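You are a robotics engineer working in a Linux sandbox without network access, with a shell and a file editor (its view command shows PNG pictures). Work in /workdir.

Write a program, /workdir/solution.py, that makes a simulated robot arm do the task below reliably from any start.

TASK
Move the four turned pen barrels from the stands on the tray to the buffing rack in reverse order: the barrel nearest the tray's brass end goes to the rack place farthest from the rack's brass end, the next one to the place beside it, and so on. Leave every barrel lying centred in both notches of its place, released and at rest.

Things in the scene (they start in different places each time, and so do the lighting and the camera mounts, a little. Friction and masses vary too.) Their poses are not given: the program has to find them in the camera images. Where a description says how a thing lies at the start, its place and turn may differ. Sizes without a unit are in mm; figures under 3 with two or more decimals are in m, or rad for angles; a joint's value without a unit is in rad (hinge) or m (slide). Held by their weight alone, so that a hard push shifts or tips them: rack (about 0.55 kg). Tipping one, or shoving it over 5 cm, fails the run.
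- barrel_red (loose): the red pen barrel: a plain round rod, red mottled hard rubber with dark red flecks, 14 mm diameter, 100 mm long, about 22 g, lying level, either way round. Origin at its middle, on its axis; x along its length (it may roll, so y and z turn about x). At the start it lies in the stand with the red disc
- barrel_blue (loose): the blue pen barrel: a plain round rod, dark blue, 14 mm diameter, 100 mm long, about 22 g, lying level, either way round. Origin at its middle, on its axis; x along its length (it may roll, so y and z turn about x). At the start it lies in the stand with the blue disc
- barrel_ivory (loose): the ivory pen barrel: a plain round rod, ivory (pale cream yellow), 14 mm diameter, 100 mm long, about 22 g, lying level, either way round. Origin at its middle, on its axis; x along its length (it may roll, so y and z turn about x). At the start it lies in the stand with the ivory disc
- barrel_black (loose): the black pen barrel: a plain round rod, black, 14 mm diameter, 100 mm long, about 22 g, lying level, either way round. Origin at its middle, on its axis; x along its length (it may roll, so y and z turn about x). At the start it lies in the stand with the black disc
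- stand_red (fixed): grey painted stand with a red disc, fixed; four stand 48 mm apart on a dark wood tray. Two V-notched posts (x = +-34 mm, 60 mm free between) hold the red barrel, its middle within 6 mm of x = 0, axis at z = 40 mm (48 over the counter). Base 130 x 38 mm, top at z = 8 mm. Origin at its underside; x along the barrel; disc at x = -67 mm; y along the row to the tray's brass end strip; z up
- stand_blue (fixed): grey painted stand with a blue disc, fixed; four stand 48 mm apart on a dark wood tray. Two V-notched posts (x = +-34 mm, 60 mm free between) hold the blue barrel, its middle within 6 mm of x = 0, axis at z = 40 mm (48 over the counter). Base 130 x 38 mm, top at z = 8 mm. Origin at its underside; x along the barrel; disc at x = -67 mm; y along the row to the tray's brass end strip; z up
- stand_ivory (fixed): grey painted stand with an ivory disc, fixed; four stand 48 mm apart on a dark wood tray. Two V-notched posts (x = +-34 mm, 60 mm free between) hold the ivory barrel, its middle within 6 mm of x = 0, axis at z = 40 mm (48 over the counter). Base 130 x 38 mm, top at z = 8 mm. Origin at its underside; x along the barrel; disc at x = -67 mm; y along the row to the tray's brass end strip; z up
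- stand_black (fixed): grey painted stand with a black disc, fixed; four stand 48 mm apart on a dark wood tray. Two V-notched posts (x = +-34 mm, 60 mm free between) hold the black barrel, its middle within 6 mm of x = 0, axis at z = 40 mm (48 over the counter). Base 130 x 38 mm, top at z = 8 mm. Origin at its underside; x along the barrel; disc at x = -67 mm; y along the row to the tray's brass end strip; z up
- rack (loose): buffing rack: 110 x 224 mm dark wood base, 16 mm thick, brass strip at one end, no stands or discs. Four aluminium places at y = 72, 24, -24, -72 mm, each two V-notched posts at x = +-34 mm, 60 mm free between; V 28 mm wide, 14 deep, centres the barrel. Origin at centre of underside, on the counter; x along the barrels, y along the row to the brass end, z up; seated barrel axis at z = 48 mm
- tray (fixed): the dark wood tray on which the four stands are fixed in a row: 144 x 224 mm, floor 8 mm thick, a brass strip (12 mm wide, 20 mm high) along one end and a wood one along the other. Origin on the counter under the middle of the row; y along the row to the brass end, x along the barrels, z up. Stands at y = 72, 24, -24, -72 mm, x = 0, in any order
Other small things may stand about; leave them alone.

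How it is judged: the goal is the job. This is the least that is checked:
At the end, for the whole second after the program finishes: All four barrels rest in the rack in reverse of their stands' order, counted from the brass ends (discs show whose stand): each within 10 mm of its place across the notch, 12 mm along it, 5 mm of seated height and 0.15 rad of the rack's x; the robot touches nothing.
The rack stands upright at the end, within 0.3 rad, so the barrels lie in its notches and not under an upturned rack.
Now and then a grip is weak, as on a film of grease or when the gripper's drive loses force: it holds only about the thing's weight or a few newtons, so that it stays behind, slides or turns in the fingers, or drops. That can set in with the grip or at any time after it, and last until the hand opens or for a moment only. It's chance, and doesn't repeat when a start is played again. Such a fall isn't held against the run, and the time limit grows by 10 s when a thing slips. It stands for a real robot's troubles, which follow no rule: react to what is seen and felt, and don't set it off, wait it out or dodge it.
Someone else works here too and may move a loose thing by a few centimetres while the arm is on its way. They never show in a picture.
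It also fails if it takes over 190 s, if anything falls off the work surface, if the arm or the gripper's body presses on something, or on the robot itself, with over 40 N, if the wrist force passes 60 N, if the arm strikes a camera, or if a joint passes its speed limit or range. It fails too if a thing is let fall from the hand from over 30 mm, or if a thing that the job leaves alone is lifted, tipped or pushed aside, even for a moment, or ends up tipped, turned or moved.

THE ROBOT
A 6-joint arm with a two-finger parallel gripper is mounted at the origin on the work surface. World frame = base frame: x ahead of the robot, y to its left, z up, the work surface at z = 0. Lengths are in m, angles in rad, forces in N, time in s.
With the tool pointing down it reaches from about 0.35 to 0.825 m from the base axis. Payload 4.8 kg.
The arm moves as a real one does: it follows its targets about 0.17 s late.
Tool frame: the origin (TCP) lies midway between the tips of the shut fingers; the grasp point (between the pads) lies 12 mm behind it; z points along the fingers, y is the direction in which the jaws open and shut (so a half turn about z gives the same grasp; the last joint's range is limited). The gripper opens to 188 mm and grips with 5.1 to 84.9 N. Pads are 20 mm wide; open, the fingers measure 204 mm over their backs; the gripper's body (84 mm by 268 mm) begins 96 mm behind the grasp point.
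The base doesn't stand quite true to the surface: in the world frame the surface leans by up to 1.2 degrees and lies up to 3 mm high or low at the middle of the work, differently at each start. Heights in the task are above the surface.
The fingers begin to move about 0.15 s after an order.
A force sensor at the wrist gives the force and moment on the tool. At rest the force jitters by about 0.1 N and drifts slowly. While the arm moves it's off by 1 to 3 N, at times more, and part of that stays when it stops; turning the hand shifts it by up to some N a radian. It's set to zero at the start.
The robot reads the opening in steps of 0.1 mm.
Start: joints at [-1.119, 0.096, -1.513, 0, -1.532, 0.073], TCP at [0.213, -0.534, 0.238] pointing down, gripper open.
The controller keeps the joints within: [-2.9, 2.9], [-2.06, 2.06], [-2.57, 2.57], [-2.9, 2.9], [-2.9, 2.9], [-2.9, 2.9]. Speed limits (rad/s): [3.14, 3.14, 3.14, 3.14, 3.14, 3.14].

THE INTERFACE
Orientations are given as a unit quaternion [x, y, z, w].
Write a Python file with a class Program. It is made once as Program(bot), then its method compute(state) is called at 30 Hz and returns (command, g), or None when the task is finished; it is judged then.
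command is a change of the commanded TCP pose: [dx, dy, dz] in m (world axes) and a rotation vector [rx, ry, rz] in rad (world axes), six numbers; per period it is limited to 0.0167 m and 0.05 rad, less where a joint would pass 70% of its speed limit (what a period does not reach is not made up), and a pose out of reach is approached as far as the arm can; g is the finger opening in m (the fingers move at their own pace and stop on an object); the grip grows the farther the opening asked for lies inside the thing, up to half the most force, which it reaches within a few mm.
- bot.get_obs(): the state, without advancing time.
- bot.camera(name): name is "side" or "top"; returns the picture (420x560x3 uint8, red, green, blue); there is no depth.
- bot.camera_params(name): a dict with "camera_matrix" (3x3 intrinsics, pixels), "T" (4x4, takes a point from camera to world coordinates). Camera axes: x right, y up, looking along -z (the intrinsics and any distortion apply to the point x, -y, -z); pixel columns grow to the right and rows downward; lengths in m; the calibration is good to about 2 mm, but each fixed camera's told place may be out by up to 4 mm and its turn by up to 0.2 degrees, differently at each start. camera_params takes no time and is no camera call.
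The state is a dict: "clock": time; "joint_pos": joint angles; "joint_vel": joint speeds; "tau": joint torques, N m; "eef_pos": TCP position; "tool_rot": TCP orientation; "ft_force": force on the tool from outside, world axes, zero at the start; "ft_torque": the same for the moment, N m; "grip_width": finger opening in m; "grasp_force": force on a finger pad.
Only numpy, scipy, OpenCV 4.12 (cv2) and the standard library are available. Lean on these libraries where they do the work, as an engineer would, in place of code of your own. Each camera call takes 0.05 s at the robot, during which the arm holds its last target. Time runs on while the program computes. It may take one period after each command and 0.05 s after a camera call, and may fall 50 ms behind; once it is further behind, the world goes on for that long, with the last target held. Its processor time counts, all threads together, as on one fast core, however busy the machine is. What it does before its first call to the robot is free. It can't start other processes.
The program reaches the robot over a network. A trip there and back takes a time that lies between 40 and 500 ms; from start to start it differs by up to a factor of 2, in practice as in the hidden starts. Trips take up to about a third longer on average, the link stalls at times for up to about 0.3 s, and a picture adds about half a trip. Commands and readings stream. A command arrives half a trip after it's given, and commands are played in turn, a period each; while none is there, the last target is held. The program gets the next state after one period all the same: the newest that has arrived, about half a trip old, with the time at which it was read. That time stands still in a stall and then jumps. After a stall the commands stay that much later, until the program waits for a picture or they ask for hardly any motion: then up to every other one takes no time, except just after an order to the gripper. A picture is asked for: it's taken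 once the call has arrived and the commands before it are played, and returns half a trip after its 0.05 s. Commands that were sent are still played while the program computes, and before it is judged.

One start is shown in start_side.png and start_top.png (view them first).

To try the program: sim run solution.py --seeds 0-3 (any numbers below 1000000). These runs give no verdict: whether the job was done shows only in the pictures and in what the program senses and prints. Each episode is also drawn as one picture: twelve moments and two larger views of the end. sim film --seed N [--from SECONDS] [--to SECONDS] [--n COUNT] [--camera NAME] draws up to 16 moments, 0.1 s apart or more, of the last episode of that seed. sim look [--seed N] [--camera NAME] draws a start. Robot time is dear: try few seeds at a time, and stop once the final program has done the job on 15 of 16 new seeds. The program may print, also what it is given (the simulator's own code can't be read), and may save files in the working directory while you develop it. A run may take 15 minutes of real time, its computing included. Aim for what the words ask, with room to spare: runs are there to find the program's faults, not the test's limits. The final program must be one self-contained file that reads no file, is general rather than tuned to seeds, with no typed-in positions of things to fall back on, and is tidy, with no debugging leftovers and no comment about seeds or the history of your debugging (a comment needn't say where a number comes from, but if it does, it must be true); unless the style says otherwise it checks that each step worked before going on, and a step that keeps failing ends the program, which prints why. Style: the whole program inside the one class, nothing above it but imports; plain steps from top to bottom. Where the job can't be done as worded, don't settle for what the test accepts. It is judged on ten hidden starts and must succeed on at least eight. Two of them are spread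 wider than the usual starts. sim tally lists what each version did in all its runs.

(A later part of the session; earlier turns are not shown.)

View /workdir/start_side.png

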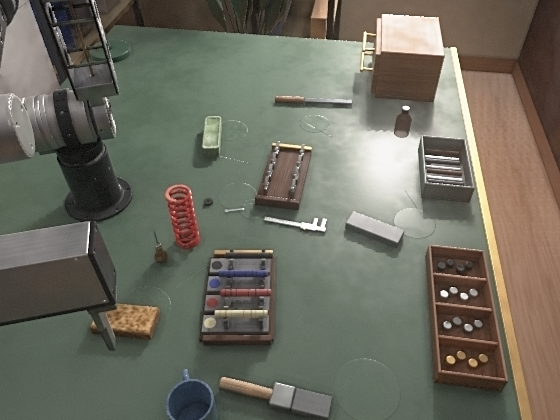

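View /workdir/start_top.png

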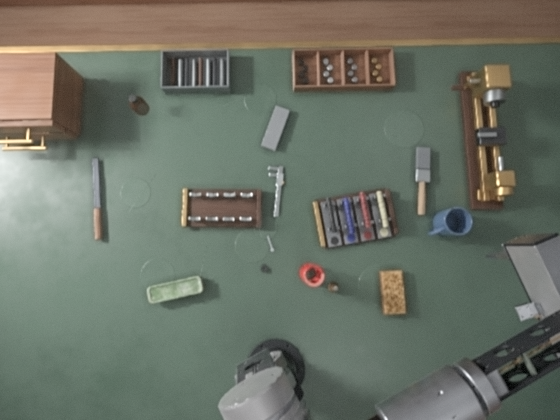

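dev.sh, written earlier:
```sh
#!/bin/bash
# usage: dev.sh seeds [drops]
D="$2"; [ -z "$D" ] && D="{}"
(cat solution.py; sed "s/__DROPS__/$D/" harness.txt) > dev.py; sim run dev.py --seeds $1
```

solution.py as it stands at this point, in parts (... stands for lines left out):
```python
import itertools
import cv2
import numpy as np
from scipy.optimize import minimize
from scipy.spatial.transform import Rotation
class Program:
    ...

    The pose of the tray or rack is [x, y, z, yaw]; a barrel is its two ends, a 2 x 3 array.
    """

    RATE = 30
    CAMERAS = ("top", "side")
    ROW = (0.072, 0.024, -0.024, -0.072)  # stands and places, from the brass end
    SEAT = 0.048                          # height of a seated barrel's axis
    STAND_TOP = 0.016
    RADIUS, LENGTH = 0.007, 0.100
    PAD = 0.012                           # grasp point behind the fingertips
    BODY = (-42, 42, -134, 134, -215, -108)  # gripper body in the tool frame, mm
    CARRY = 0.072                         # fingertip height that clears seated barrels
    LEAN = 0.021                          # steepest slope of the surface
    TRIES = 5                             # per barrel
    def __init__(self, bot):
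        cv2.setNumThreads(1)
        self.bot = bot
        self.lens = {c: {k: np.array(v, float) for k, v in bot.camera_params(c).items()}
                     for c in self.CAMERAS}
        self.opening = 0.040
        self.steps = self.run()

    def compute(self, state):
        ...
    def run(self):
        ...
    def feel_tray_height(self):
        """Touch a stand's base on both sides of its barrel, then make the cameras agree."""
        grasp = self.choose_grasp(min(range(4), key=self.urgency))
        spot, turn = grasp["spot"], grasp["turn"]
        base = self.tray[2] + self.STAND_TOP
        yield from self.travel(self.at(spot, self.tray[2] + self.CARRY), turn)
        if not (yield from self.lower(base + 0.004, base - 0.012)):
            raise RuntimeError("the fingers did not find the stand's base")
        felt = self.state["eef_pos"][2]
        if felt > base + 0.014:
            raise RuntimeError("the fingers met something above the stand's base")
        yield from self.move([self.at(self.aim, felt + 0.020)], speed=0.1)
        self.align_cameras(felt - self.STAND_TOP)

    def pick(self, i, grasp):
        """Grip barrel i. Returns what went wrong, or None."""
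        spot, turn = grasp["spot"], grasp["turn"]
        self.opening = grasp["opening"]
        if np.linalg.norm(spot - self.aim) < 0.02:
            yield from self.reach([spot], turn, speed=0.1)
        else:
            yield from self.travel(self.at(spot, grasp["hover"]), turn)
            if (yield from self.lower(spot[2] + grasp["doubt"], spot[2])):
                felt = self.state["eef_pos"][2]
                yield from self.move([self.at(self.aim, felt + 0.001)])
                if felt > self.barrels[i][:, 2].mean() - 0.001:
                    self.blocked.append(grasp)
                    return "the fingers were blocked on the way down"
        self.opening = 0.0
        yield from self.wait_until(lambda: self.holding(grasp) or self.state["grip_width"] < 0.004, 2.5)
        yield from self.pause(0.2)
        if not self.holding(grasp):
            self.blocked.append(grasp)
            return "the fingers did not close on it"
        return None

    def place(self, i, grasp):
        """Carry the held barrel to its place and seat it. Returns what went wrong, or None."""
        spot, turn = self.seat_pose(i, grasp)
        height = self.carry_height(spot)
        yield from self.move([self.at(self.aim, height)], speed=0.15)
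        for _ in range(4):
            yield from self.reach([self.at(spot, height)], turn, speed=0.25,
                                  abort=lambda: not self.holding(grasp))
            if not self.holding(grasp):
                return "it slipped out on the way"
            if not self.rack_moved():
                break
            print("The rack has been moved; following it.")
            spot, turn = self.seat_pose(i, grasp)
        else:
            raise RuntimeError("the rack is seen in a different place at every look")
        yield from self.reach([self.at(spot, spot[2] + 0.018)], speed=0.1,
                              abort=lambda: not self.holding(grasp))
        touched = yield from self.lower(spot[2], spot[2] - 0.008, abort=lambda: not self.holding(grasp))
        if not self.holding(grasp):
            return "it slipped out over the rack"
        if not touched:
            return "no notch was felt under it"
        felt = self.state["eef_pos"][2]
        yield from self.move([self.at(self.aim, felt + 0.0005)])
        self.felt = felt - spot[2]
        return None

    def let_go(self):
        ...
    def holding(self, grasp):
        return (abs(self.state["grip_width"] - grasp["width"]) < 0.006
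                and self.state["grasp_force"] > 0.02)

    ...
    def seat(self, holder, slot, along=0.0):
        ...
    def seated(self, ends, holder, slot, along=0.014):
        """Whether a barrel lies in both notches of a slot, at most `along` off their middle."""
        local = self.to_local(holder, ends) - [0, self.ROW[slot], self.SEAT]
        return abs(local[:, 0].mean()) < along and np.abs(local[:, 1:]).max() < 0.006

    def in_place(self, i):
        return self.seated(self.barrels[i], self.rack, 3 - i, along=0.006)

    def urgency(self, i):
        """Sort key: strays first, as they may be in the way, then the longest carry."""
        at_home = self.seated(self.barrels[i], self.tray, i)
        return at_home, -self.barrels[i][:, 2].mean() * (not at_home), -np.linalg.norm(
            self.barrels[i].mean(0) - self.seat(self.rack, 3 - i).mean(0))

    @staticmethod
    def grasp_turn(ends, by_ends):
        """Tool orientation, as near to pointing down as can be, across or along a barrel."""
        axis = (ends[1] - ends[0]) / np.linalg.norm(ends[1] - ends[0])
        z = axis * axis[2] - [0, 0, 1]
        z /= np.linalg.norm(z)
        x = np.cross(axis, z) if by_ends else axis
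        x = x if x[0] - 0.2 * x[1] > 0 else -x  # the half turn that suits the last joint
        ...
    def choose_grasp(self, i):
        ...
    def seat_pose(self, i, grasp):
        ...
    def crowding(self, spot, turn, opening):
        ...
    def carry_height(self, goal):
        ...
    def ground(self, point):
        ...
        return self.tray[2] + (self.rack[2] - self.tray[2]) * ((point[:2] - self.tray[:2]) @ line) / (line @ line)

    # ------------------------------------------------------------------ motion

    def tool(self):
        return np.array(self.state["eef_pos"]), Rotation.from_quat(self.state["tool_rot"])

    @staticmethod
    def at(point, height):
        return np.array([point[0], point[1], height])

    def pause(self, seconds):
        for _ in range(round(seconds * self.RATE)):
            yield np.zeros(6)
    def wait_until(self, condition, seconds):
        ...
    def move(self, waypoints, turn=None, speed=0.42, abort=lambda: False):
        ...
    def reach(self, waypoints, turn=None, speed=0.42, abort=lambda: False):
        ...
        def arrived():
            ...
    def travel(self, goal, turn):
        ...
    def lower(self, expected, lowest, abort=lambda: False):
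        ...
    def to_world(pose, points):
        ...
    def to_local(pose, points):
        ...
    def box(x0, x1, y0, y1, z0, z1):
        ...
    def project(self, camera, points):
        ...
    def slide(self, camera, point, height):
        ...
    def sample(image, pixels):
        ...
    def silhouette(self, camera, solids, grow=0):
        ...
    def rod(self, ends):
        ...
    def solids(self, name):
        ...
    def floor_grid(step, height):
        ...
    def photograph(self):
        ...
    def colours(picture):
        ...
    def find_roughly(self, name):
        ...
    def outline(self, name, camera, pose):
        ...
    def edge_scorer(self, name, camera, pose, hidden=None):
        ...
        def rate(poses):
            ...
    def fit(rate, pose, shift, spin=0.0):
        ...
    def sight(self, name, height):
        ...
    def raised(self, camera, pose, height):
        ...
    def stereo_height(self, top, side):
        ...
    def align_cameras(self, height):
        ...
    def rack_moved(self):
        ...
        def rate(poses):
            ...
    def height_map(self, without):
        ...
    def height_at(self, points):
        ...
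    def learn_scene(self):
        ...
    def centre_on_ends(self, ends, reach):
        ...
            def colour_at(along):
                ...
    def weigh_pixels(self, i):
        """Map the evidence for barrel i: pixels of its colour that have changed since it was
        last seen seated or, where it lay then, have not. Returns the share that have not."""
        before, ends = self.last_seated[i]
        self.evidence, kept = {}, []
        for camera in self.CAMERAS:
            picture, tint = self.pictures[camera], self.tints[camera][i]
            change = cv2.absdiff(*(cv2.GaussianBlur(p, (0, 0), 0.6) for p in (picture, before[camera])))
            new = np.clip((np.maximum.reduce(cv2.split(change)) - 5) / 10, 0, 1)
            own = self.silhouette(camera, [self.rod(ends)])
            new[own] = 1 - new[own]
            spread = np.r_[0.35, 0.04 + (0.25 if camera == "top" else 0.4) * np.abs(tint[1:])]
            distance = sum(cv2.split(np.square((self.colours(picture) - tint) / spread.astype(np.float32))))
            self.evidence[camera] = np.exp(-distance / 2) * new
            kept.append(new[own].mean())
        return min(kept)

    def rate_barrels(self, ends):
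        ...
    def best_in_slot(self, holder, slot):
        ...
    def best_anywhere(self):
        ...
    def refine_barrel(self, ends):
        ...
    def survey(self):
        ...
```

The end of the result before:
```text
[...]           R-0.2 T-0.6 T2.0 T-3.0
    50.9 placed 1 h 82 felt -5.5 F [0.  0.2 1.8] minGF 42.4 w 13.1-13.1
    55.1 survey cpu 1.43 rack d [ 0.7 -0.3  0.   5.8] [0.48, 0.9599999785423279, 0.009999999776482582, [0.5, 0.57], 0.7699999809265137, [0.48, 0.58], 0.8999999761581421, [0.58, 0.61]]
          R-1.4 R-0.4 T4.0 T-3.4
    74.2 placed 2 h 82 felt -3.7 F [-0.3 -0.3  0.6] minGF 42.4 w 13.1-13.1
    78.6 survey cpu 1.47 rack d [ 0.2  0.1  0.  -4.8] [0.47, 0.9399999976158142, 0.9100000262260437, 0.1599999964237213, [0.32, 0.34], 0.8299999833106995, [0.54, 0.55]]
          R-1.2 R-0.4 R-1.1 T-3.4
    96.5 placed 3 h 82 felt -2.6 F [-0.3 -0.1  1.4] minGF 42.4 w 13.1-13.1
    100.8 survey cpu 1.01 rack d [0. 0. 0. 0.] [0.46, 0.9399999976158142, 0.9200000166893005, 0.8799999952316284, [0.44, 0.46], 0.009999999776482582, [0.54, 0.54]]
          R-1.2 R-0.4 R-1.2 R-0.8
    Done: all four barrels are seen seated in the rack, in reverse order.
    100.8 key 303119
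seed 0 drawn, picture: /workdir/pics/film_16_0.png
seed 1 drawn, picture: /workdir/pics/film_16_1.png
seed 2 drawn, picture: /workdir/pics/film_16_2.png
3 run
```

```bash
cd /workdir; cat > rv.py <<'E'
import pickle,cv2,numpy as np,glob,sys
from solution import Program
np.set_printoptions(precision=3,suppress=True,linewidth=200)
class Bot:
    def camera(s,n):return s.p[n]
    def camera_params(s,n):return {}
def load(key,k=-1): return pickle.load(open(sorted(glob.glob('data/run_%s_*'%key))[k],'rb'))
def prog(r):
    b=Bot();b.p=r[2];p=Program(b);p.__dict__.update(pickle.loads(pickle.dumps(r[1])))
    if 'last_seated' in r[1]: p.last_seated=[({c:v.astype('f4') for c,v in q.items()},e) for q,e in p.last_seated]
    return p
def crop(p,c,img,P,w=110,h=84,k=4,draw=True):
    u=p.project(c,np.array(P[:3]));M=np.array([[k,0,k*(w/2-u[0])],[0,k,k*(h/2-u[1])]])
    if img.ndim==2: img=np.dstack([img*255]*3)
    o=cv2.warpAffine(img.clip(0,255).astype('u1'),M,(w*k,h*k),flags=cv2.INTER_CUBIC)
    if draw:
      for e in p.barrels:
        for q in p.project(c,e): cv2.circle(o,tuple(int(x) for x in M@np.r_[q,1]),2,(0,255,0),-1)
    return o
if __name__=='__main__':
    rows=[]
    for key in sys.argv[1:]:
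        rec,log=load(key);r=[r for r in rec if r[0]=='survey'][-1];p=prog(r);p.survey()
        k=np.argmin([np.abs(t[1:]).sum() for t in p.tints['top']])
        q=prog([r for r in rec if r[0]=='survey'][0]);p.last_seated=q.last_seated;p.weigh_pixels(k);print(k,[p.tints[c][k] for c in p.CAMERAS],[np.median(p.sample(p.colours(p.pictures[c]),p.project(c,np.linspace(*p.barrels[k],30)[None])),1) for c in p.CAMERAS])
        rows.append(np.hstack([crop(p,c,im,p.rack+[0,0,.03,0]) for c in p.CAMERAS for im in(p.pictures[c],p.evidence[c])]))
    cv2.imwrite('z.png',np.vstack(rows)[...,::-1])
E
python3 rv.py 313144 317737 303119
```

View /workdir/z.png

View /workdir/pics/film_16_0.png

```text
3 [array([ 4.519, -0.006, -0.009], dtype=float32), array([4.484, 0.032, 0.037], dtype=float32)] [array([[4.597, 0.029, 0.022]], dtype=float32), array([[4.369, 0.083, 0.132]], dtype=float32)]
2 [array([ 4.539, -0.001, -0.001], dtype=float32), array([4.509, 0.033, 0.045], dtype=float32)] [array([[4.615, 0.022, 0.027]], dtype=float32), array([[4.495, 0.075, 0.081]], dtype=float32)]
2 [array([ 4.595, -0.004, -0.022], dtype=float32), array([4.379, 0.052, 0.059], dtype=float32)] [array([[4.547, 0.03 , 0.015]], dtype=float32), array([[4.451, 0.064, 0.078]], dtype=float32)]
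```

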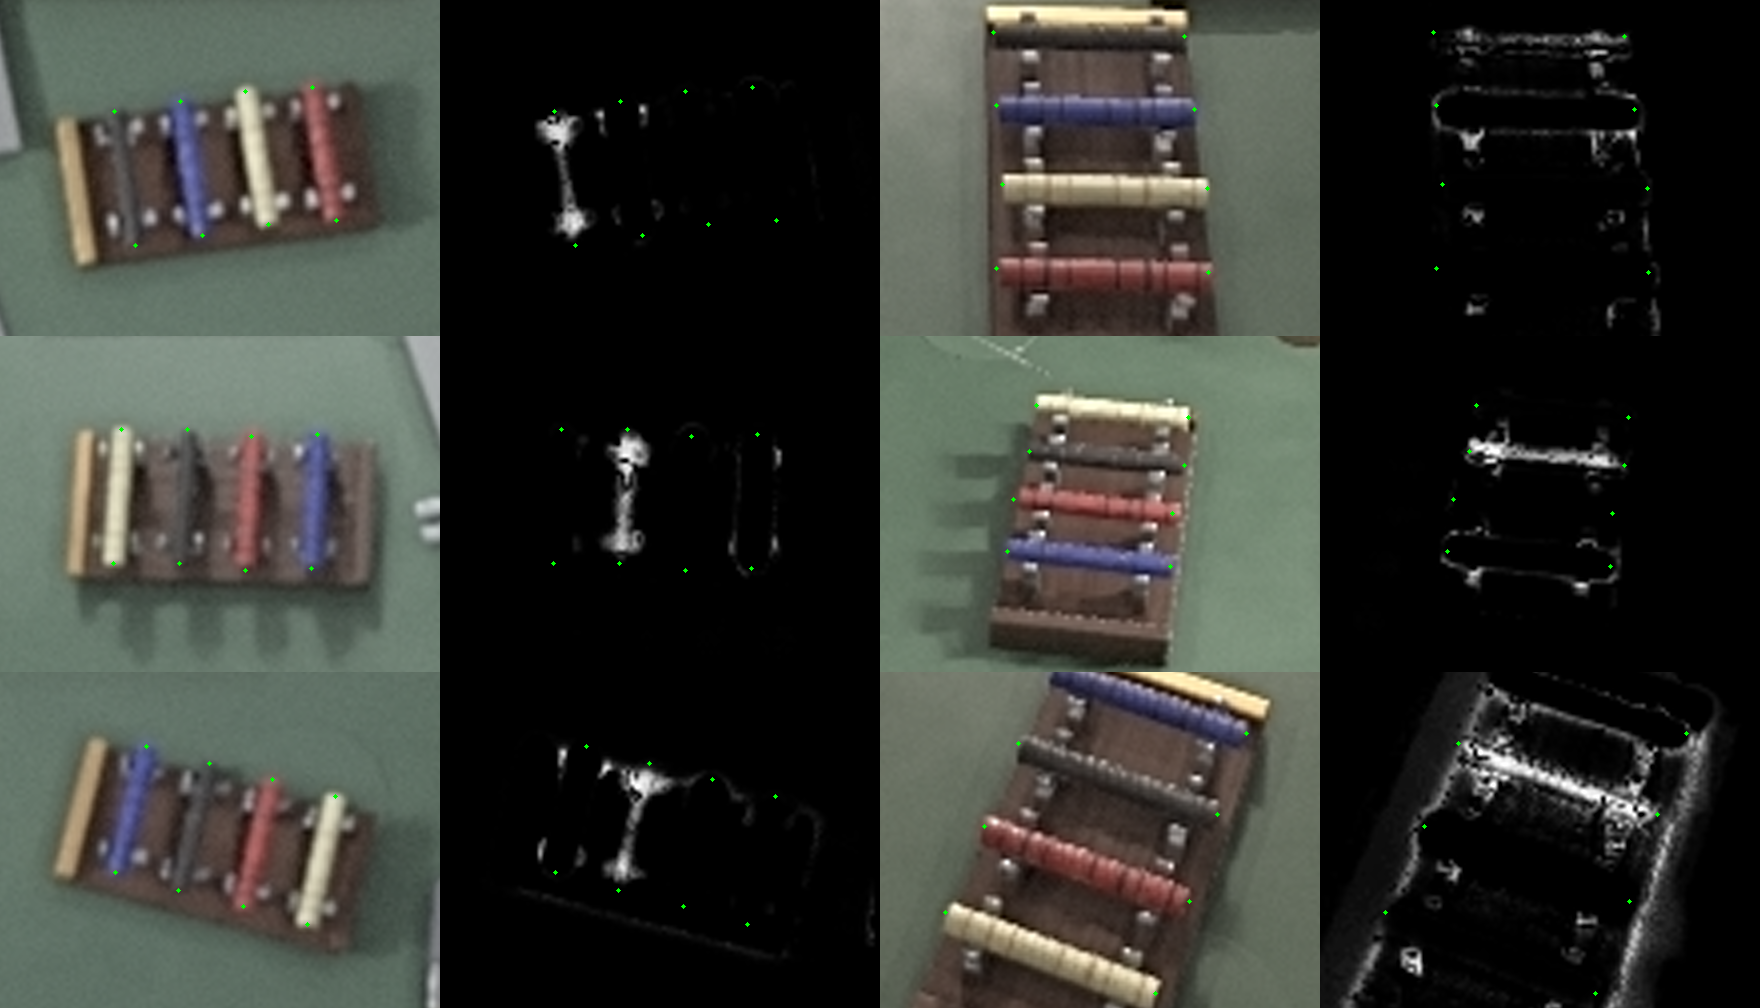

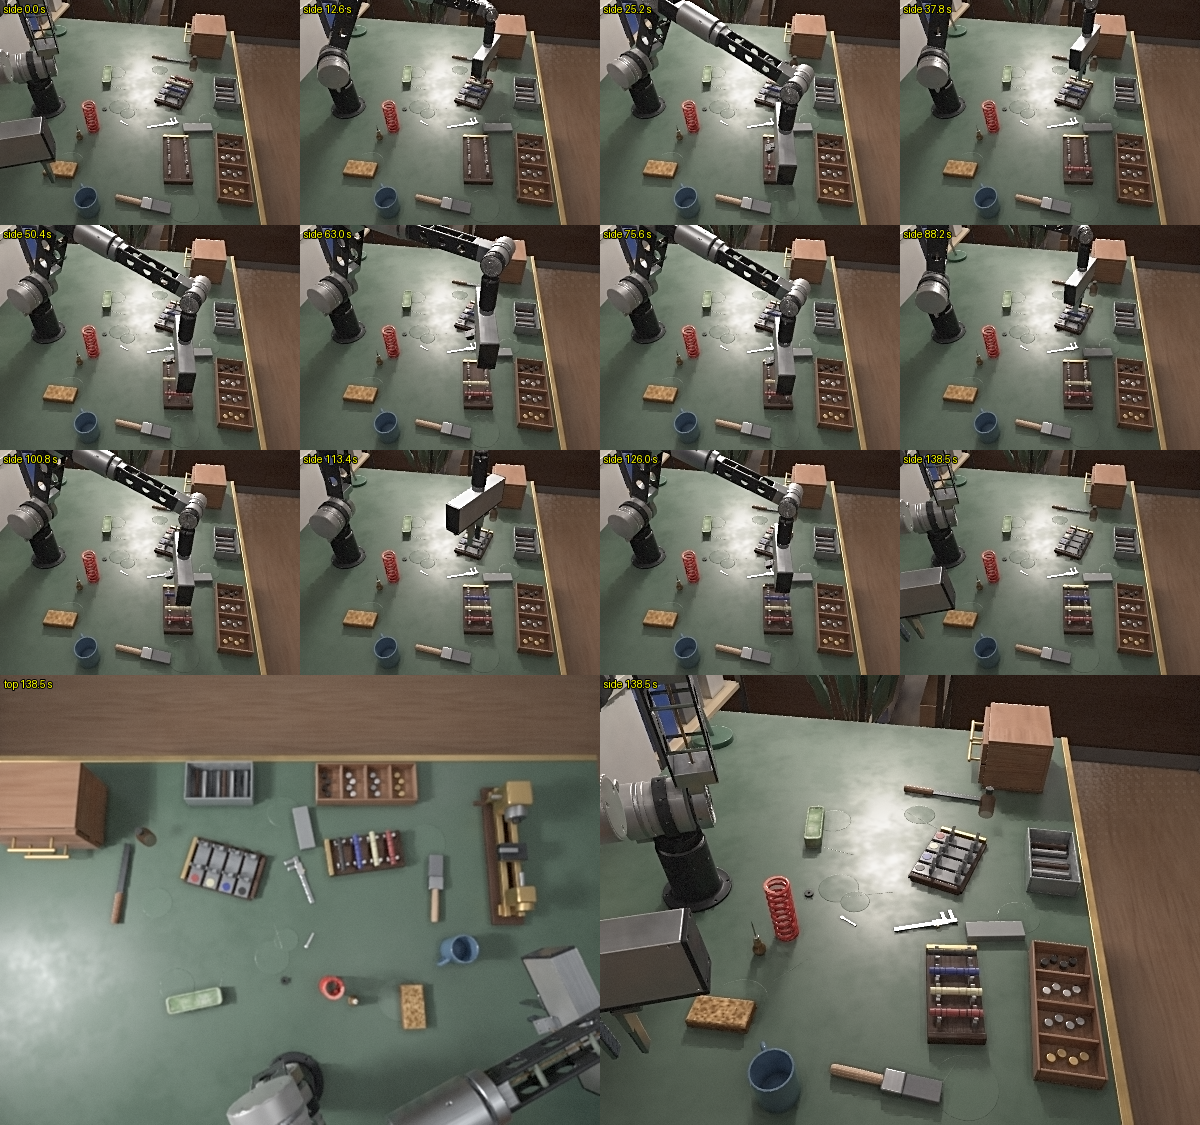

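```bash
cd /workdir; cat > lg.py <<'E'
from rv import *
for key in sys.argv[1:]:
    rec,log=load(key);prev=None
    for l in log:
        cur=(l[0],round(l[4]*1000/1.5),round(np.log(l[5]+.1)))
        if l[0]=='place' and cur!=prev or (prev and prev[0]!=cur[0]): print(l[0],'%.2f'%l[1],(l[2]*1000).round(1),l[3].round(1),round(l[4]*1000,1),round(l[5],2))
        prev=cur
E
python3 lg.py 313144 317737
```

```text
pick 13.53 [638.7 271.3  26.6] [-1.3 -0.  10.6] 40.0 5.99
place 15.28 [640.6 265.7  46.9] [-0.8  0.1 -1.5] 13.1 42.44
leave 27.27 [ 653.4 -282.4   38.6] [-0.6  1.1  4.5] 13.1 42.45
pick 31.96 [ 213.9 -532.6  233.3] [ 0.1  0.6 -1.6] 30.0 0.0
place 42.90 [628.4 219.2  45.3] [-0.3  1.2 -0.9] 13.1 42.45
leave 53.86 [ 647.1 -234.9   38.3] [-0.4  1.9  4. ] 13.1 42.45
pick 58.52 [ 214.2 -532.1  233.4] [-0.1  0.5 -1.5] 30.0 0.0
place 68.90 [ 638.6 -236.3   42.3] [-1.2  0.5 -1.3] 13.1 42.44
leave 77.32 [ 647.5 -234.8   41.8] [-1.   1.4  2.1] 13.1 42.45
pick 82.13 [ 214.  -532.5  233.4] [-0.4  0.1 -1.8] 30.0 0.0
place 93.34 [612.  174.5  45.2] [-0.1  1.2 -0.8] 13.1 31.76
place 93.38 [612.  174.5  45.2] [-0.3  1.2 -1.1] 13.6 9.97
place 93.44 [612.  174.4  45.2] [-0.2  1.1 -1.5] 13.8 3.96
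leave 104.42 [ 641.4 -187.7   36.2] [-0.5  0.7 -1.2] 13.8 3.73
pick 109.29 [ 214.3 -532.3  233.5] [ 0.1  0.4 -1.6] 30.0 0.0
place 120.03 [602.3 127.2  45.3] [-0.5  1.9 -0.4] 13.1 42.44
leave 129.72 [ 635.4 -139.7   40.7] [-0.4  2.5  2.3] 13.1 42.44
survey 134.59 [ 213.7 -532.3  233.3] [ 0.6  0.7 -1.5] 30.0 0.0
pick 10.48 [ 619.4 -243.    14.8] [-1.9  2.  11.3] 40.0 5.43
place 12.38 [ 622.8 -250.2   35.3] [ 0.   0.4 -0.5] 13.1 42.45
leave 22.77 [604.1 245.3  33.3] [-0.6  0.2  3.8] 13.1 42.45
pick 28.73 [ 212.  -535.9  238.9] [ 0.2  0.  -0. ] 30.0 0.0
place 37.92 [ 607.8 -203.6   33.4] [ 0.1  0.9 -0.1] 13.1 42.45
leave 47.91 [602.  197.3  32.1] [-0.8 -0.3  4.1] 13.1 42.45
pick 53.48 [ 213.  -535.5  239.4] [-0.1  0.2  0.4] 30.0 0.0
place 63.08 [ 596.6 -156.9   33.5] [ 0.2  0.6 -0.3] 13.1 42.45
place 65.28 [598.7  35.1  73.7] [1.1 0.4 0.2] 13.6 9.98
place 65.31 [598.3  43.3  73.8] [-0.   1.7 -0.3] 13.8 3.09
place 65.47 [599.4  82.6  74.6] [ 0.3  0.8 -1.6] 13.2 42.35
leave 70.72 [599.7 149.6  37.7] [-0.7  0.8  4.4] 13.1 42.45
pick 76.18 [ 212.7 -535.5  239.3] [ 0.1 -0.   0.1] 30.0 0.0
place 85.54 [ 584.3 -110.6   33.4] [ 0.3  0.9 -0.1] 13.1 42.45
leave 94.50 [598.  101.4  31.9] [-1.7 -0.1  7.5] 13.1 42.45
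survey 100.15 [ 213.  -535.4  239.2] [ 0.3 -0.4  0.4] 30.0 0.0
```

```bash
cd /workdir; python3 - <<'E'
s=open('solution.py').read()
def R(a,b):
    global s
    assert s.count(a)==1,a
    s=s.replace(a,b)
R('''        """Touch a stand's base on both sides of its barrel, then make the cameras agree."""
        grasp = self.choose_grasp(min(range(4), key=self.urgency))
        spot, turn = grasp["spot"], grasp["turn"]
''','''        """Touch the base of the first barrel's stand, then make the cameras agree."""
        grasp = self.choose_grasp(self.ORDER[0])
        spot, turn = grasp["spot"], grasp["turn"]
        self.opening = 0.034  # narrower than the base
''')
R("    SEAT = 0.048 ","    ORDER = (1, 2, 0, 3)                  # an inner stand first: no end strip beside it\n    SEAT = 0.048 ")
a=s.index("    def urgency");b=s.index("    @staticmethod\n    def grasp_turn")
s=s[:a]+'''    def urgency(self, i):
        """Sort key: strays first, from the top down, as they may be in the way."""
        if self.seated(self.barrels[i], self.tray, i):
            return self.ORDER.index(i)
        return -1 - self.barrels[i][:, 2].mean()

'''+s[b:]
a=s.index("        self.opening = 0.0\n        yield from self.wait_until(lambda: self.holding");b=s.index("    def place(")
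s=s[:a]+'''        for _ in range(3):
            self.opening = 0.0
            yield from self.wait_until(
                lambda: self.state["grasp_force"] > self.FIRM or self.state["grip_width"] < 0.004, 2.0)
            yield from self.pause(0.2)
            if not self.holding(grasp):
                self.blocked.append(grasp)
                return "the fingers did not close on it"
            if self.state["grasp_force"] > self.FIRM:
                return None
            print(f"Barrel {i + 1}: the grip is weak; gripping again.")
            self.opening = grasp["opening"]
            yield from self.wait_until(lambda: self.state["grip_width"] > self.opening - 0.002, 2.0)
        return "the grip stays weak"

'''+s[b:]
R('''        return (abs(self.state["grip_width"] - grasp["width"]) < 0.006
                and self.state["grasp_force"] > 0.02)''','''        return abs(self.state["grip_width"] - grasp["width"]) < 0.006''')
R("    TRIES = 5 ","    FIRM = 20.0                           # least pad force of a sound grip, N\n    TRIES = 5 ")
R('''            new = np.clip((np.maximum.reduce(cv2.split(change)) - 5) / 10, 0, 1)
            own = self.silhouette(camera, [self.rod(ends)])
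            new[own] = 1 - new[own]
            spread = np.r_[0.35, 0.04 + (0.25 if camera == "top" else 0.4) * np.abs(tint[1:])]
            distance = sum(cv2.split(np.square((self.colours(picture) - tint) / spread.astype(np.float32))))
            self.evidence[camera] = np.exp(-distance / 2) * new
            kept.append(new[own].mean())
        return min(kept)
''','''            change = np.maximum.reduce(cv2.split(change))
            weight = np.clip((change - 4) / 8, 0, 1)
            own = self.silhouette(camera, [self.rod(ends)])
            weight[own] = np.clip((18 - change[own]) / 10, 0, 1)
            seen, behind = self.colours(picture), self.colours(before[camera])
            # The cameras blur hue, so a thin rod takes on some of what lies behind it.
            bleed = 0.25 * np.exp(behind[..., :1] - seen[..., :1]) * behind * np.float32([0, 1, 1])
            bleed[own] = 0
            spread = np.r_[0.4, 0.045 + (0.25 if camera == "top" else 0.4) * np.abs(tint[1:])]
            distance = sum(cv2.split(np.square((seen - tint - bleed) / spread.astype(np.float32))))
            self.evidence[camera] = np.exp(-distance / 2) * weight
            kept.append(weight[own].mean())
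        return min(kept)
''')
open('solution.py','w').write(s)
h=open('harness.txt').read()
h=h.replace("[np.round(x,2).tolist() for x in s.dbg]","[np.round(np.float64(x),2).tolist() for x in s.dbg]").replace("[round(1000*s.to_local(s.tray,e)[:,0].mean(),1) for","[float(round(1000*s.to_local(s.tray,e)[:,0].mean(),1)) for")
open('harness.txt','w').write(h)
E
python3 - <<'E'
import sys;sys.path.insert(0,'/workdir')
from rv import *
for key in(313144,317737,303119):
    for r in load(key)[0]:
        if r[0]=='survey': p=prog(r);p.survey();print([np.round(np.float64(x),2).tolist() for x in p.dbg])
E
./dev.sh 3-5 "{0:0.5,3:0.15}"
```

```text
[0.51, 0.04, [0.62, 0.68], 0.95, 0.91, 1.0]
[0.49, 0.96, 0.04, [0.75, 0.76], 0.83, [0.62, 0.64], 0.91]
[0.5, 0.95, 0.77, [0.61, 0.63], 1.0, 1.0]
[0.48, 0.84, [0.64, 0.7], 0.98, 0.04, [0.6, 0.63], 0.84, [0.58, 0.63]]
[0.47, 0.99, 0.85, [0.77, 0.78], 0.89, [0.63, 0.65], 0.13, [0.55, 0.6]]
[0.48, 1.0, 1.0, 1.0, 0.05, [0.71, 0.72]]
[0.47, 1.0, 1.0, 0.26, [0.62, 0.64], 1.0]
[0.45, 1.0, 0.02, [0.65, 0.67], 1.0, 1.0]
[0.45, 0.04, [0.72, 0.75], 1.0, 1.0, 1.0]
[0.49, 0.06, [0.69, 0.75], 0.83, [0.56, 0.59], 0.85, [0.58, 0.68], 1.0]
[0.48, 0.97, 0.02, [0.59, 0.66], 0.8, [0.52, 0.62], 0.91]
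[0.47, 0.96, 0.94, 0.2, [0.48, 0.55], 0.87, [0.58, 0.6]]
[0.46, 0.96, 0.94, 0.91, 0.02, [0.6, 0.6]]
seed 3: stopped at 27.36 s: the program stopped with an error, or used up its computing time (27.36 s, 0.38 s of it while the program computed)
  peaks (forces smoothed over 0.04 s; joint_speed as a share of its limit): {'wrist_N': 11.47, 'joint_speed': 0.23}; upsets: ['rack was moved 25 mm at 19.7 s']
  printed:
    Traceback (most recent call last):
      File "/workdir/dev.py", line 731, in compute
        r=super().compute(st)
      File "/workdir/dev.py", line 44, in compute
        return next(self.steps), self.opening
               ~~~~^^^^^^^^^^^^
      File "/workdir/dev.py", line 69, in run
        trouble = (yield from self.pick(i, grasp)) or (yield from self.place(i, grasp))
                   ^^^^^^^^^^^^^^^^^^^^^^^^^^^^^^
      File "/workdir/dev.py", line 766, in pick
        if g['doubt']>0: s.say('grasp',i,{k:np.round(v,3).tolist() for k,v in g.items() if k!='turn'})
                                            ~~~~~~~~^^^^^
    numpy._core._exceptions._UFuncOutputCastingError: Cannot cast ufunc 'multiply' output from dtype('float64') to dtype('bool') with casting rule 'same_kind'
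    14.7 tray [ 0.3943 -0.2719 -0.0053  0.0436] d [ 0.9 -2.5  0.5  0. ] rack [ 0.5681  0.3095 -0.0058 -0.1931] [1.5, 2.5, -1.5, -3.5]
    19.0 FORCED DROP
    19.8 placed 1 h 67 felt None F [ 1.1 -0.8  0.6] minGF 0.0 w 13.1-19.4
    Barrel 2: it slipped out on the way; looking again.
    25.6 survey cpu 1.06 rack d [-12.5  22.4   0.    2.3] [0.6, 1.0, 0.2, [0.12, 0.57], 0.7, [0.61, 0.69], 1.0]
          T1.5 STRAY[[334.0, 286.0, 1.0], [423.0, 332.0, 1.0]] T-2.1 T-3.5
seed 4: stopped at 23.88 s: the program stopped with an error, or used up its computing time (23.88 s, 0.51 s of it while the program computed)
  peaks (forces smoothed over 0.04 s; joint_speed as a share of its limit): {'wrist_N': 13.34, 'joint_speed': 0.25}
  printed:
    Traceback (most recent call last):
      File "/workdir/dev.py", line 731, in compute
        r=super().compute(st)
      File "/workdir/dev.py", line 44, in compute
        return next(self.steps), self.opening
               ~~~~^^^^^^^^^^^^
      File "/workdir/dev.py", line 69, in run
        trouble = (yield from self.pick(i, grasp)) or (yield from self.place(i, grasp))
                   ^^^^^^^^^^^^^^^^^^^^^^^^^^^^^^
      File "/workdir/dev.py", line 766, in pick
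        if g['doubt']>0: s.say('grasp',i,{k:np.round(v,3).tolist() for k,v in g.items() if k!='turn'})
                                            ~~~~~~~~^^^^^
    numpy._core._exceptions._UFuncOutputCastingError: Cannot cast ufunc 'multiply' output from dtype('float64') to dtype('bool') with casting rule 'same_kind'
    12.8 tray [ 0.4683 -0.2115  0.0038  0.0047] d [ 0.5 -0.8  3.7  0. ] rack [ 0.6304  0.0994 -0.0032 -0.0791] [-2.5, 4.5, 1.0, -2.5]
    16.3 FORCED DROP
    16.9 placed 1 h 75 felt None F [0.7 0.6 0.7] minGF 0.0 w 13.1-18.3
    Barrel 2: it slipped out on the way; looking again.
    22.5 survey cpu 1.13 rack d [ 0.1 -0.   0.   6.8] [0.53, 1.0, 0.4, [0.12, 0.53], 0.81, [0.69, 0.7], 0.97]
          T-2.5 STRAY[[595.0, -22.0, 7.0], [497.0, -7.0, 7.0]] T1.1 T-2.5
seed 5: stopped at 22.67 s: the program stopped with an error, or used up its computing time (22.67 s, 0.27 s of it while the program computed)
  peaks (forces smoothed over 0.04 s; joint_speed as a share of its limit): {'wrist_N': 11.87, 'joint_speed': 0.26}
  printed:
    Traceback (most recent call last):
      File "/workdir/dev.py", line 731, in compute
        r=super().compute(st)
      File "/workdir/dev.py", line 44, in compute
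        return next(self.steps), self.opening
               ~~~~^^^^^^^^^^^^
      File "/workdir/dev.py", line 69, in run
        trouble = (yield from self.pick(i, grasp)) or (yield from self.place(i, grasp))
                   ^^^^^^^^^^^^^^^^^^^^^^^^^^^^^^
      File "/workdir/dev.py", line 766, in pick
        if g['doubt']>0: s.say('grasp',i,{k:np.round(v,3).tolist() for k,v in g.items() if k!='turn'})
                                            ~~~~~~~~^^^^^
    numpy._core._exceptions._UFuncOutputCastingError: Cannot cast ufunc 'multiply' output from dtype('float64') to dtype('bool') with casting rule 'same_kind'
    12.8 tray [ 0.4764 -0.2219 -0.0043 -0.1243] d [ 0.9 -1.  -1.   0. ] rack [ 0.5752  0.2341  0.0055 -0.2542] [-5.0, -5.0, 1.5, -3.5]
    16.2 FORCED DROP
    16.8 placed 1 h 77 felt None F [-1.5  0.4 -1.3] minGF 0.0 w 13.1-19.4
    Barrel 2: it slipped out on the way; looking again.
    21.8 survey cpu 1.18 rack d [-0.3 -0.2  0.  -2.3] [0.53, 1.0, 0.27, [0.0, 0.48], 0.89, [0.74, 0.75], 1.0]
          T-5.0 STRAY[[518.0, -192.0, 3.0], [418.0, -181.0, 3.0]] T1.7 T-3.5
seed 3 drawn, picture: /workdir/pics/film_19_3.png
seed 4 drawn, picture: /workdir/pics/film_19_4.png
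seed 5 drawn, picture: /workdir/pics/film_19_5.png
3 run
```

```bash
cd /workdir; sed -i "s/{k:np.round(v,3).tolist() for k,v in g.items() if k!='turn'}/{k:np.round(np.float64(v),3).tolist() for k,v in g.items() if k!='turn'}/" harness.txt; sim film --seed 3 --from 18.5 --to 25 --n 12 --camera top; sim film --seed 5 --from 15.8 --to 22 --n 12 --camera side
```

```text
picture: /workdir/pics/part_0_3.png
picture: /workdir/pics/part_1_5.png
```

View /workdir/pics/part_0_3.png

View /workdir/pics/part_1_5.png

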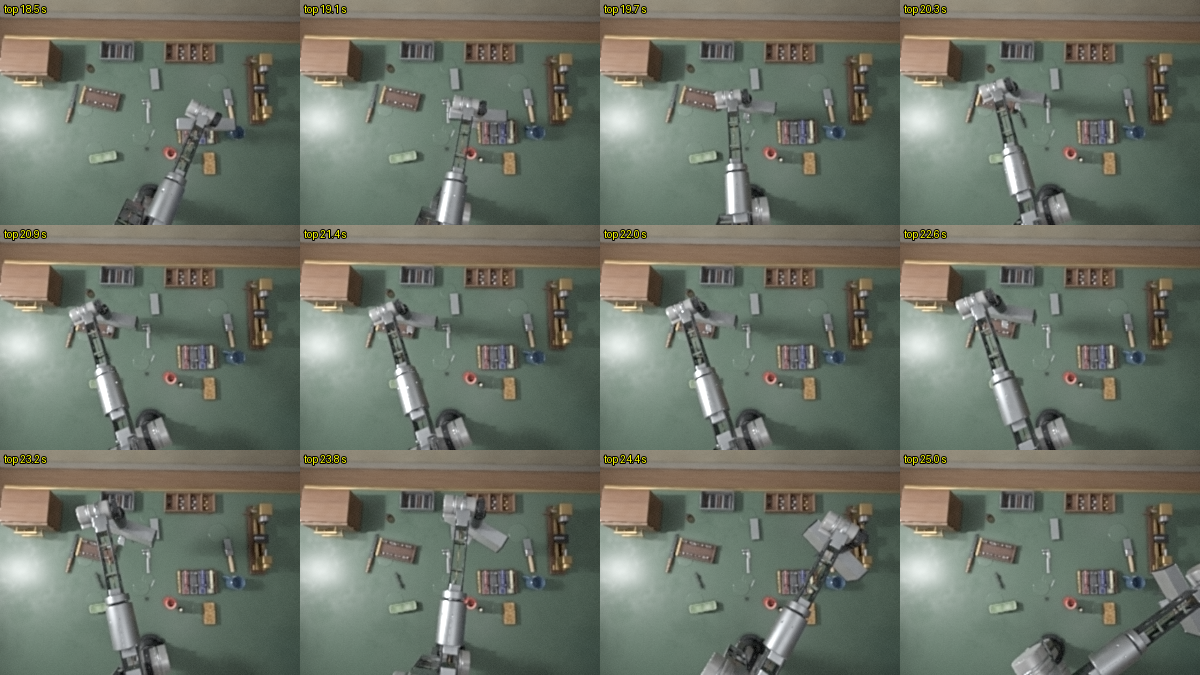

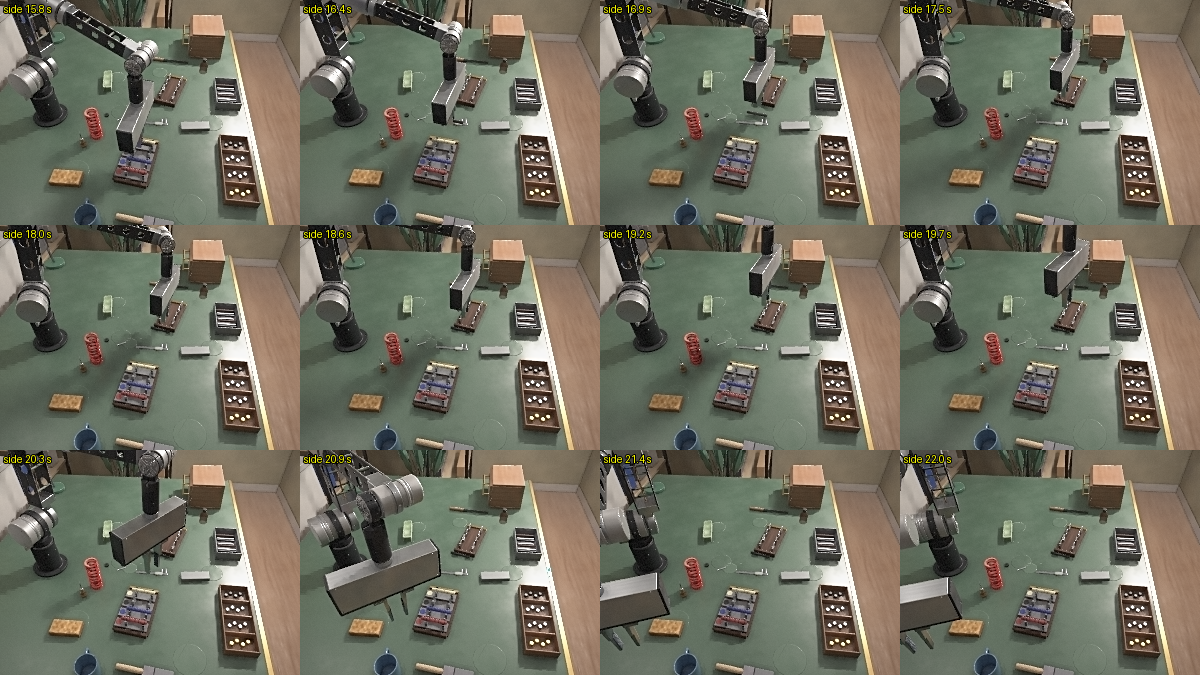

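```bash
cd /workdir; python3 - <<'E'
h=open('harness.txt').read()
h=h.replace("            print('     ',*o)\n","            print('     ',*o); s.save()\n")
h=h.replace("pickle.dump((s.rec,s.log),open('/workdir/data/run_%s_%d.pkl'%(s.key,time.time()),'wb')); s.say('key',s.key)","s.save()")
h=h.replace("    def say(","    def save(s): pickle.dump((s.rec,s.log),open('/workdir/data/run_%s_%d.pkl'%(s.key,s.t0),'wb'))\n    def say(")
h=h.replace("s.drop=None\n    def save","s.drop=None; s.t0=time.time(); print('key',s.key)\n    def save")
open('harness.txt','w').write(h)
E
./dev.sh 3-5 "{0:0.5,2:0.12,4:0.8}"
```

```text
seed 3: stopped at 200.01 s: out of time (200.01 s, 9.29 s of it while the program computed)
  peaks (forces smoothed over 0.04 s; joint_speed as a share of its limit): {'wrist_N': 21.9, 'joint_speed': 0.44}; upsets: ['rack was moved 25 mm at 19.8 s']
  printed:
    key 296638
    14.7 tray [ 0.3943 -0.2719 -0.0053  0.0436] d [ 0.9 -2.5  0.5  0. ] rack [ 0.5681  0.3095 -0.0058 -0.1931] [1.5, 2.5, -1.5, -3.5]
    19.0 FORCED DROP
    19.8 placed 1 h 67 felt None F [ 1.3 -2.1 -0.4] minGF 0.0 w 13.1-19.9
    Barrel 2: it slipped out on the way; looking again.
    25.7 survey cpu 1.62 rack d [-12.2  22.6   0.    3.1] [0.6, 1.0, 0.21, [0.13, 0.57], 0.7, [0.6, 0.69], 1.0]
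          T1.5 STRAY[[320.0, 273.0, 1.0], [405.0, 325.0, 1.0]] T-2.1 T-3.5
    25.7 grasp 1 {'spot': [0.362, 0.299, -0.007], 'opening': 0.04, 'width': 0.014, 'offset': [0.0, 0.0, 0.008], 'by_ends': 0.0, 'cost': 0.231, 'doubt': 0.002, 'hover': 0.066}
    45.0 hover [-2.7 -0.3  0.   2.9] 0.38 [-2.7 -0.3  0.   2.9] 0.38
    49.9 placed 1 h 66 felt 8.0 F [ 0.1 -0.6  6.4] minGF 42.4 w 13.1-13.1
    56.5 survey cpu 1.25 rack d [-0.   0.   0.  -0.8] [0.57, 1.0, 0.21, [0.4, 0.41], 1.0, 1.0]
          T1.5 R-1.2 T-2.1 T-3.5
    68.0 FORCED DROP
    68.9 placed 2 h 67 felt None F [ 0.3 -0.1  0.4] minGF 0.0 w 13.1-19.9
    Barrel 3: it slipped out on the way; looking again.
    73.9 survey cpu 2.25 rack d [0. 0. 0. 0.] [0.58, 0.68, [0.38, 0.42], 0.99, 0.05, [0.1, 0.41], 0.71, [0.67, 0.71]]
          T-1.4 R-1.2 STRAY[[364.0, -254.0, 10.0], [429.0, -201.0, 64.0]] T-3.4
    73.9 grasp 2 {'spot': [0.391, -0.232, 0.023], 'opening': 0.025, 'width': 0.014, 'offset': [-0.014, 0.0, 0.008], 'by_ends': 0.0, 'cost': 1.586, 'doubt': 0.002, 'hover': 0.084}
    92.3 placed 2 h 112 felt None F [ 0.3  0.2 -1. ] minGF 1.8 w 13.1-13.8
    Barrel 3: it slipped out on the way; looking again.
    96.9 survey cpu 1.27 rack d [ 0.1 -0.1  0.   0. ] [0.58, 0.62, [0.42, 0.47], 1.0, 0.06, [0.12, 0.49], 1.0]
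          T-0.0 R-1.3 STRAY[[364.0, -251.0, 14.0], [441.0, -205.0, 58.0]] T-3.4
    96.9 grasp 2 {'spot': [0.395, -0.233, 0.022], 'opening': 0.025, 'width': 0.014, 'offset': [-0.014, 0.0, 0.008], 'by_ends': 0.0, 'cost': 1.64, 'doubt': 0.002, 'hover': 0.078}
    114.2 FORCED DROP
    115.1 placed 2 h 112 felt None F [-0.3  0.   0.6] minGF 42.3 w 13.1-13.1
    Barrel 3: it slipped out on the way; looking again.
    121.8 survey cpu 1.68 rack d [0. 0. 0. 0.] [0.56, 0.75, [0.53, 0.57], 0.98, 0.04, [0.53, 0.54], 1.0]
          T-1.1 R-1.3 STRAY[[490.0, 271.0, 42.0], [588.0, 252.0, 42.0]] T-3.4
    138.2 hover [-3.1 -0.3  0.  -4.5] 0.47 [-3.1 -0.3  0.  -4.5] 0.47
    145.1 placed 2 h 66 felt -0.6 F [-0.7 -0.5  5.1] minGF 42.4 w 13.0-13.0
    152.0 survey cpu 1.70 rack d [-0.2 -0.4  0.  -1.1] [0.56, 1.0, 0.59, [0.22, 0.44], 0.04, [0.44, 0.46], 1.0]
          T-1.1 STRAY[[344.0, -339.0, 8.0], [444.0, -334.0, 9.0]] R0.5 T-3.4
    152.0 grasp 1 {'spot': [0.394, -0.333, 0.001], 'opening': 0.128, 'width': 0.1, 'offset': [-0.004, 0.0, 0.008], 'by_ends': 1.0, 'cost': 5.191, 'doubt': 0.002, 'hover': 0.067}
    Barrel 2: the fingers were blocked on the way down; looking again.
    170.3 survey cpu 1.37 rack d [0. 0. 0. 0.] [0.56, 1.0, 0.59, [0.22, 0.44], 1.0, 1.0]
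          T-1.1 STRAY[[344.0, -339.0, 8.0], [444.0, -333.0, 11.0]] R0.5 T-3.4
    170.3 grasp 1 {'spot': [0.394, -0.34, 0.002], 'opening': 0.128, 'width': 0.1, 'offset': [0.004, 0.0, 0.008], 'by_ends': 1.0, 'cost': 5.994, 'doubt': 0.002, 'hover': 0.067}
    Barrel 2: the fingers were blocked on the way down; looking again.
    186.3 survey cpu 1.30 rack d [0. 0. 0. 0.] [0.56, 1.0, 0.59, [0.21, 0.44], 1.0, 1.0]
          T-1.1 STRAY[[344.0, -340.0, 7.0], [444.0, -334.0, 9.0]] R0.5 T-3.4
    186.3 grasp 1 {'spot': [0.394, -0.337, 0.0], 'opening': 0.114, 'width': 0.1, 'offset': [0.0, 0.0, 0.008], 'by_ends': 1.0, 'cost': 6.896, 'doubt': 0.002, 'hover': 0.067}
    Barrel 2: the fingers were blocked on the way down; looking again.
seed 4: ran (142.9 s, 8.45 s of it while the program computed)
  peaks (forces smoothed over 0.04 s; joint_speed as a share of its limit): {'wrist_N': 18.28, 'joint_speed': 0.32}
  printed:
    key 312629
    12.7 tray [ 0.4683 -0.2115  0.004   0.0047] d [ 0.5 -0.8  3.9  0. ] rack [ 0.6304  0.0993 -0.0032 -0.0791] [-2.5, 4.0, 1.0, -2.5]
    16.2 FORCED DROP
    16.9 placed 1 h 75 felt None F [0.2 1.2 0.3] minGF 0.0 w 13.1-18.3
    Barrel 2: it slipped out on the way; looking again.
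    22.3 survey cpu 1.67 rack d [0.1 0.  0.  5.4] [0.53, 1.0, 0.39, [0.12, 0.52], 0.81, [0.69, 0.7], 0.97]
          T-2.5 STRAY[[606.0, -27.0, 11.0], [509.0, -3.0, 7.0]] T1.1 T-2.5
    22.3 grasp 1 {'spot': [0.545, -0.012, 0.0], 'opening': 0.04, 'width': 0.014, 'offset': [-0.014, 0.0, 0.008], 'by_ends': 0.0, 'cost': 0.511, 'doubt': 0.002, 'hover': 0.072}
    39.2 hover [-1.9 -0.9  0.   3.8] 0.32 [-1.9 -0.9  0.   3.8] 0.32
    43.9 placed 1 h 72 felt 10.3 F [0.2 2.1 2. ] minGF 41.8 w 13.1-13.1
    49.3 survey cpu 1.45 rack d [ -0.4  -2.3   0.  -19.5] [0.52, 1.0, 0.38, [0.53, 0.61], 1.0, 0.97]
          T-2.5 R2.1 T1.1 T-2.5
    60.9 FORCED DROP
    61.6 placed 2 h 76 felt None F [ 1.6 -0.8  1.2] minGF 0.0 w 13.1-18.9
    Barrel 3: it slipped out on the way; looking again.
    66.6 survey cpu 1.82 rack d [-0.2  0.1  0.   1.5] [0.53, 1.0, 1.0, 0.02, [0.33, 0.59], 0.74, [0.66, 0.67]]
          T-2.5 R2.3 STRAY[[439.0, -187.0, 24.0], [532.0, -180.0, 62.0]] T-2.4
    66.6 grasp 2 {'spot': [0.476, -0.184, 0.03], 'opening': 0.04, 'width': 0.014, 'offset': [-0.014, 0.0, 0.008], 'by_ends': 0.0, 'cost': 0.511, 'doubt': 0.002, 'hover': 0.082}
    83.0 hover [ -1.8   1.1   0.  -16.4] 0.35 [ -1.8   1.1   0.  -16.4] 0.35
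    87.8 placed 2 h 75 felt 8.4 F [2.1 2.6 3.1] minGF 2.3 w 13.0-13.8
    93.3 survey cpu 1.68 rack d [ -0.7  -1.8   0.  -12.3] [0.52, 1.0, 0.37, [0.18, 0.37], 0.03, [0.45, 0.53], 0.99]
          T-2.5 STRAY[[414.0, -229.0, 45.0], [514.0, -220.0, 45.0]] R3.2 T-2.4
    93.3 grasp 1 {'spot': [0.464, -0.225, 0.037], 'opening': 0.04, 'width': 0.014, 'offset': [0.0, 0.0, 0.008], 'by_ends': 0.0, 'cost': 0.231, 'doubt': 0.002, 'hover': 0.076}
    Barrel 2: the fingers did not close on it; looking again.
    108.5 survey cpu 1.45 rack d [-0.2 -0.2  0.  -2.7] [0.52, 1.0, 0.37, [0.17, 0.37], 1.0, 0.99]
          T-2.5 STRAY[[414.0, -229.0, 46.0], [514.0, -220.0, 46.0]] R3.3 T-2.4
    108.5 grasp 1 {'spot': [0.471, -0.224, 0.038], 'opening': 0.04, 'width': 0.014, 'offset': [0.007, 0.0, 0.008], 'by_ends': 0.0, 'cost': 0.371, 'doubt': 0.002, 'hover': 0.076}
    Barrel 2: the fingers did not close on it; looking again.
    123.7 survey cpu 1.35 rack d [ 0.1  0.1  0.  -0.7] [0.52, 1.0, 0.37, [0.18, 0.37], 1.0, 0.99]
          T-2.5 STRAY[[415.0, -230.0, 45.0], [514.0, -219.0, 46.0]] R3.3 T-2.4
    123.7 grasp 1 {'spot': [0.465, -0.224, 0.038], 'opening': 0.128, 'width': 0.1, 'offset': [0.0, 0.0, 0.008], 'by_ends': 1.0, 'cost': 0.514, 'doubt': 0.002, 'hover': 0.076}
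    Barrel 2: the fingers did not close on it; looking again.
    139.4 survey cpu 1.34 rack d [0.1 0.  0.  1.6] [0.51, 1.0, 0.37, [0.18, 0.37], 1.0, 0.99]
          T-2.5 STRAY[[413.0, -228.0, 48.0], [513.0, -220.0, 46.0]] R3.2 T-2.4
    Stopped: barrel 2 is not in its place after 5 tries.
seed 5: ran (80.23 s, 4.55 s of it while the program computed)
  peaks (forces smoothed over 0.04 s; joint_speed as a share of its limit): {'wrist_N': 22.54, 'joint_speed': 0.4}
  printed:
    key 307060
    12.9 tray [ 0.4764 -0.2219 -0.0043 -0.1243] d [ 0.9 -1.  -1.   0. ] rack [ 0.5752  0.2341  0.0055 -0.2542] [-5.0, -5.0, 1.5, -3.5]
    16.4 FORCED DROP
    17.0 placed 1 h 77 felt None F [0.7 0.8 0.3] minGF 0.0 w 13.1-19.4
    Barrel 2: it slipped out on the way; looking again.
    22.1 survey cpu 1.66 rack d [ 0.  -0.4  0.  -1.2] [0.53, 1.0, 0.26, [0.0, 0.48], 0.89, [0.74, 0.75], 1.0]
          T-5.0 STRAY[[413.0, -181.0, 3.0], [513.0, -191.0, 3.0]] T1.4 T-3.5
    22.1 grasp 1 {'spot': [0.463, -0.186, -0.005], 'opening': 0.128, 'width': 0.1, 'offset': [0.0, 0.0, 0.008], 'by_ends': 1.0, 'cost': 7.896, 'doubt': 0.002, 'hover': 0.068}
    Barrel 2: the fingers were blocked on the way down; looking again.
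    36.0 survey cpu 1.43 rack d [-0.1  0.   0.  -1.2] [0.53, 1.0, 0.27, [0.0, 0.49], 1.0, 1.0]
          T-5.0 STRAY[[518.0, -192.0, 3.0], [419.0, -181.0, 3.0]] T1.4 T-3.5
    36.0 grasp 1 {'spot': [0.469, -0.182, -0.005], 'opening': 0.128, 'width': 0.1, 'offset': [-0.004, 0.0, 0.008], 'by_ends': 1.0, 'cost': 8.673, 'doubt': 0.002, 'hover': 0.068}
    Barrel 2: the fingers were blocked on the way down; looking again.
    49.5 survey cpu 1.14 rack d [0. 0. 0. 0.] [0.53, 1.0, 0.27, [0.0, 0.48], 1.0, 1.0]
          T-5.0 STRAY[[413.0, -181.0, 3.0], [512.0, -191.0, 3.0]] T1.4 T-3.5
    49.5 grasp 1 {'spot': [0.462, -0.19, -0.005], 'opening': 0.128, 'width': 0.1, 'offset': [0.004, 0.0, 0.008], 'by_ends': 1.0, 'cost': 8.03, 'doubt': 0.002, 'hover': 0.068}
    Barrel 2: the fingers were blocked on the way down; looking again.
    63.5 survey cpu 1.20 rack d [0. 0. 0. 0.] [0.53, 1.0, 0.27, [0.0, 0.48], 1.0, 1.0]
          T-5.0 STRAY[[412.0, -180.0, 3.0], [512.0, -191.0, 3.0]] T1.4 T-3.5
    63.5 grasp 1 {'spot': [0.462, -0.181, -0.005], 'opening': 0.128, 'width': 0.1, 'offset': [-0.004, 0.0, 0.008], 'by_ends': 1.0, 'cost': 8.137, 'doubt': 0.002, 'hover': 0.068}
    Barrel 2: the fingers were blocked on the way down; looking again.
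    77.2 survey cpu 1.29 rack d [0. 0. 0. 0.] [0.53, 1.0, 0.26, [0.0, 0.48], 1.0, 1.0]
          T-5.0 STRAY[[413.0, -181.0, 3.0], [512.0, -191.0, 3.0]] T1.4 T-3.5
    Stopped: barrel 2 is not in its place after 5 tries.
seed 3 drawn, picture: /workdir/pics/film_22_3.png
seed 4 drawn, picture: /workdir/pics/film_22_4.png
seed 5 drawn, picture: /workdir/pics/film_22_5.png
3 run
```

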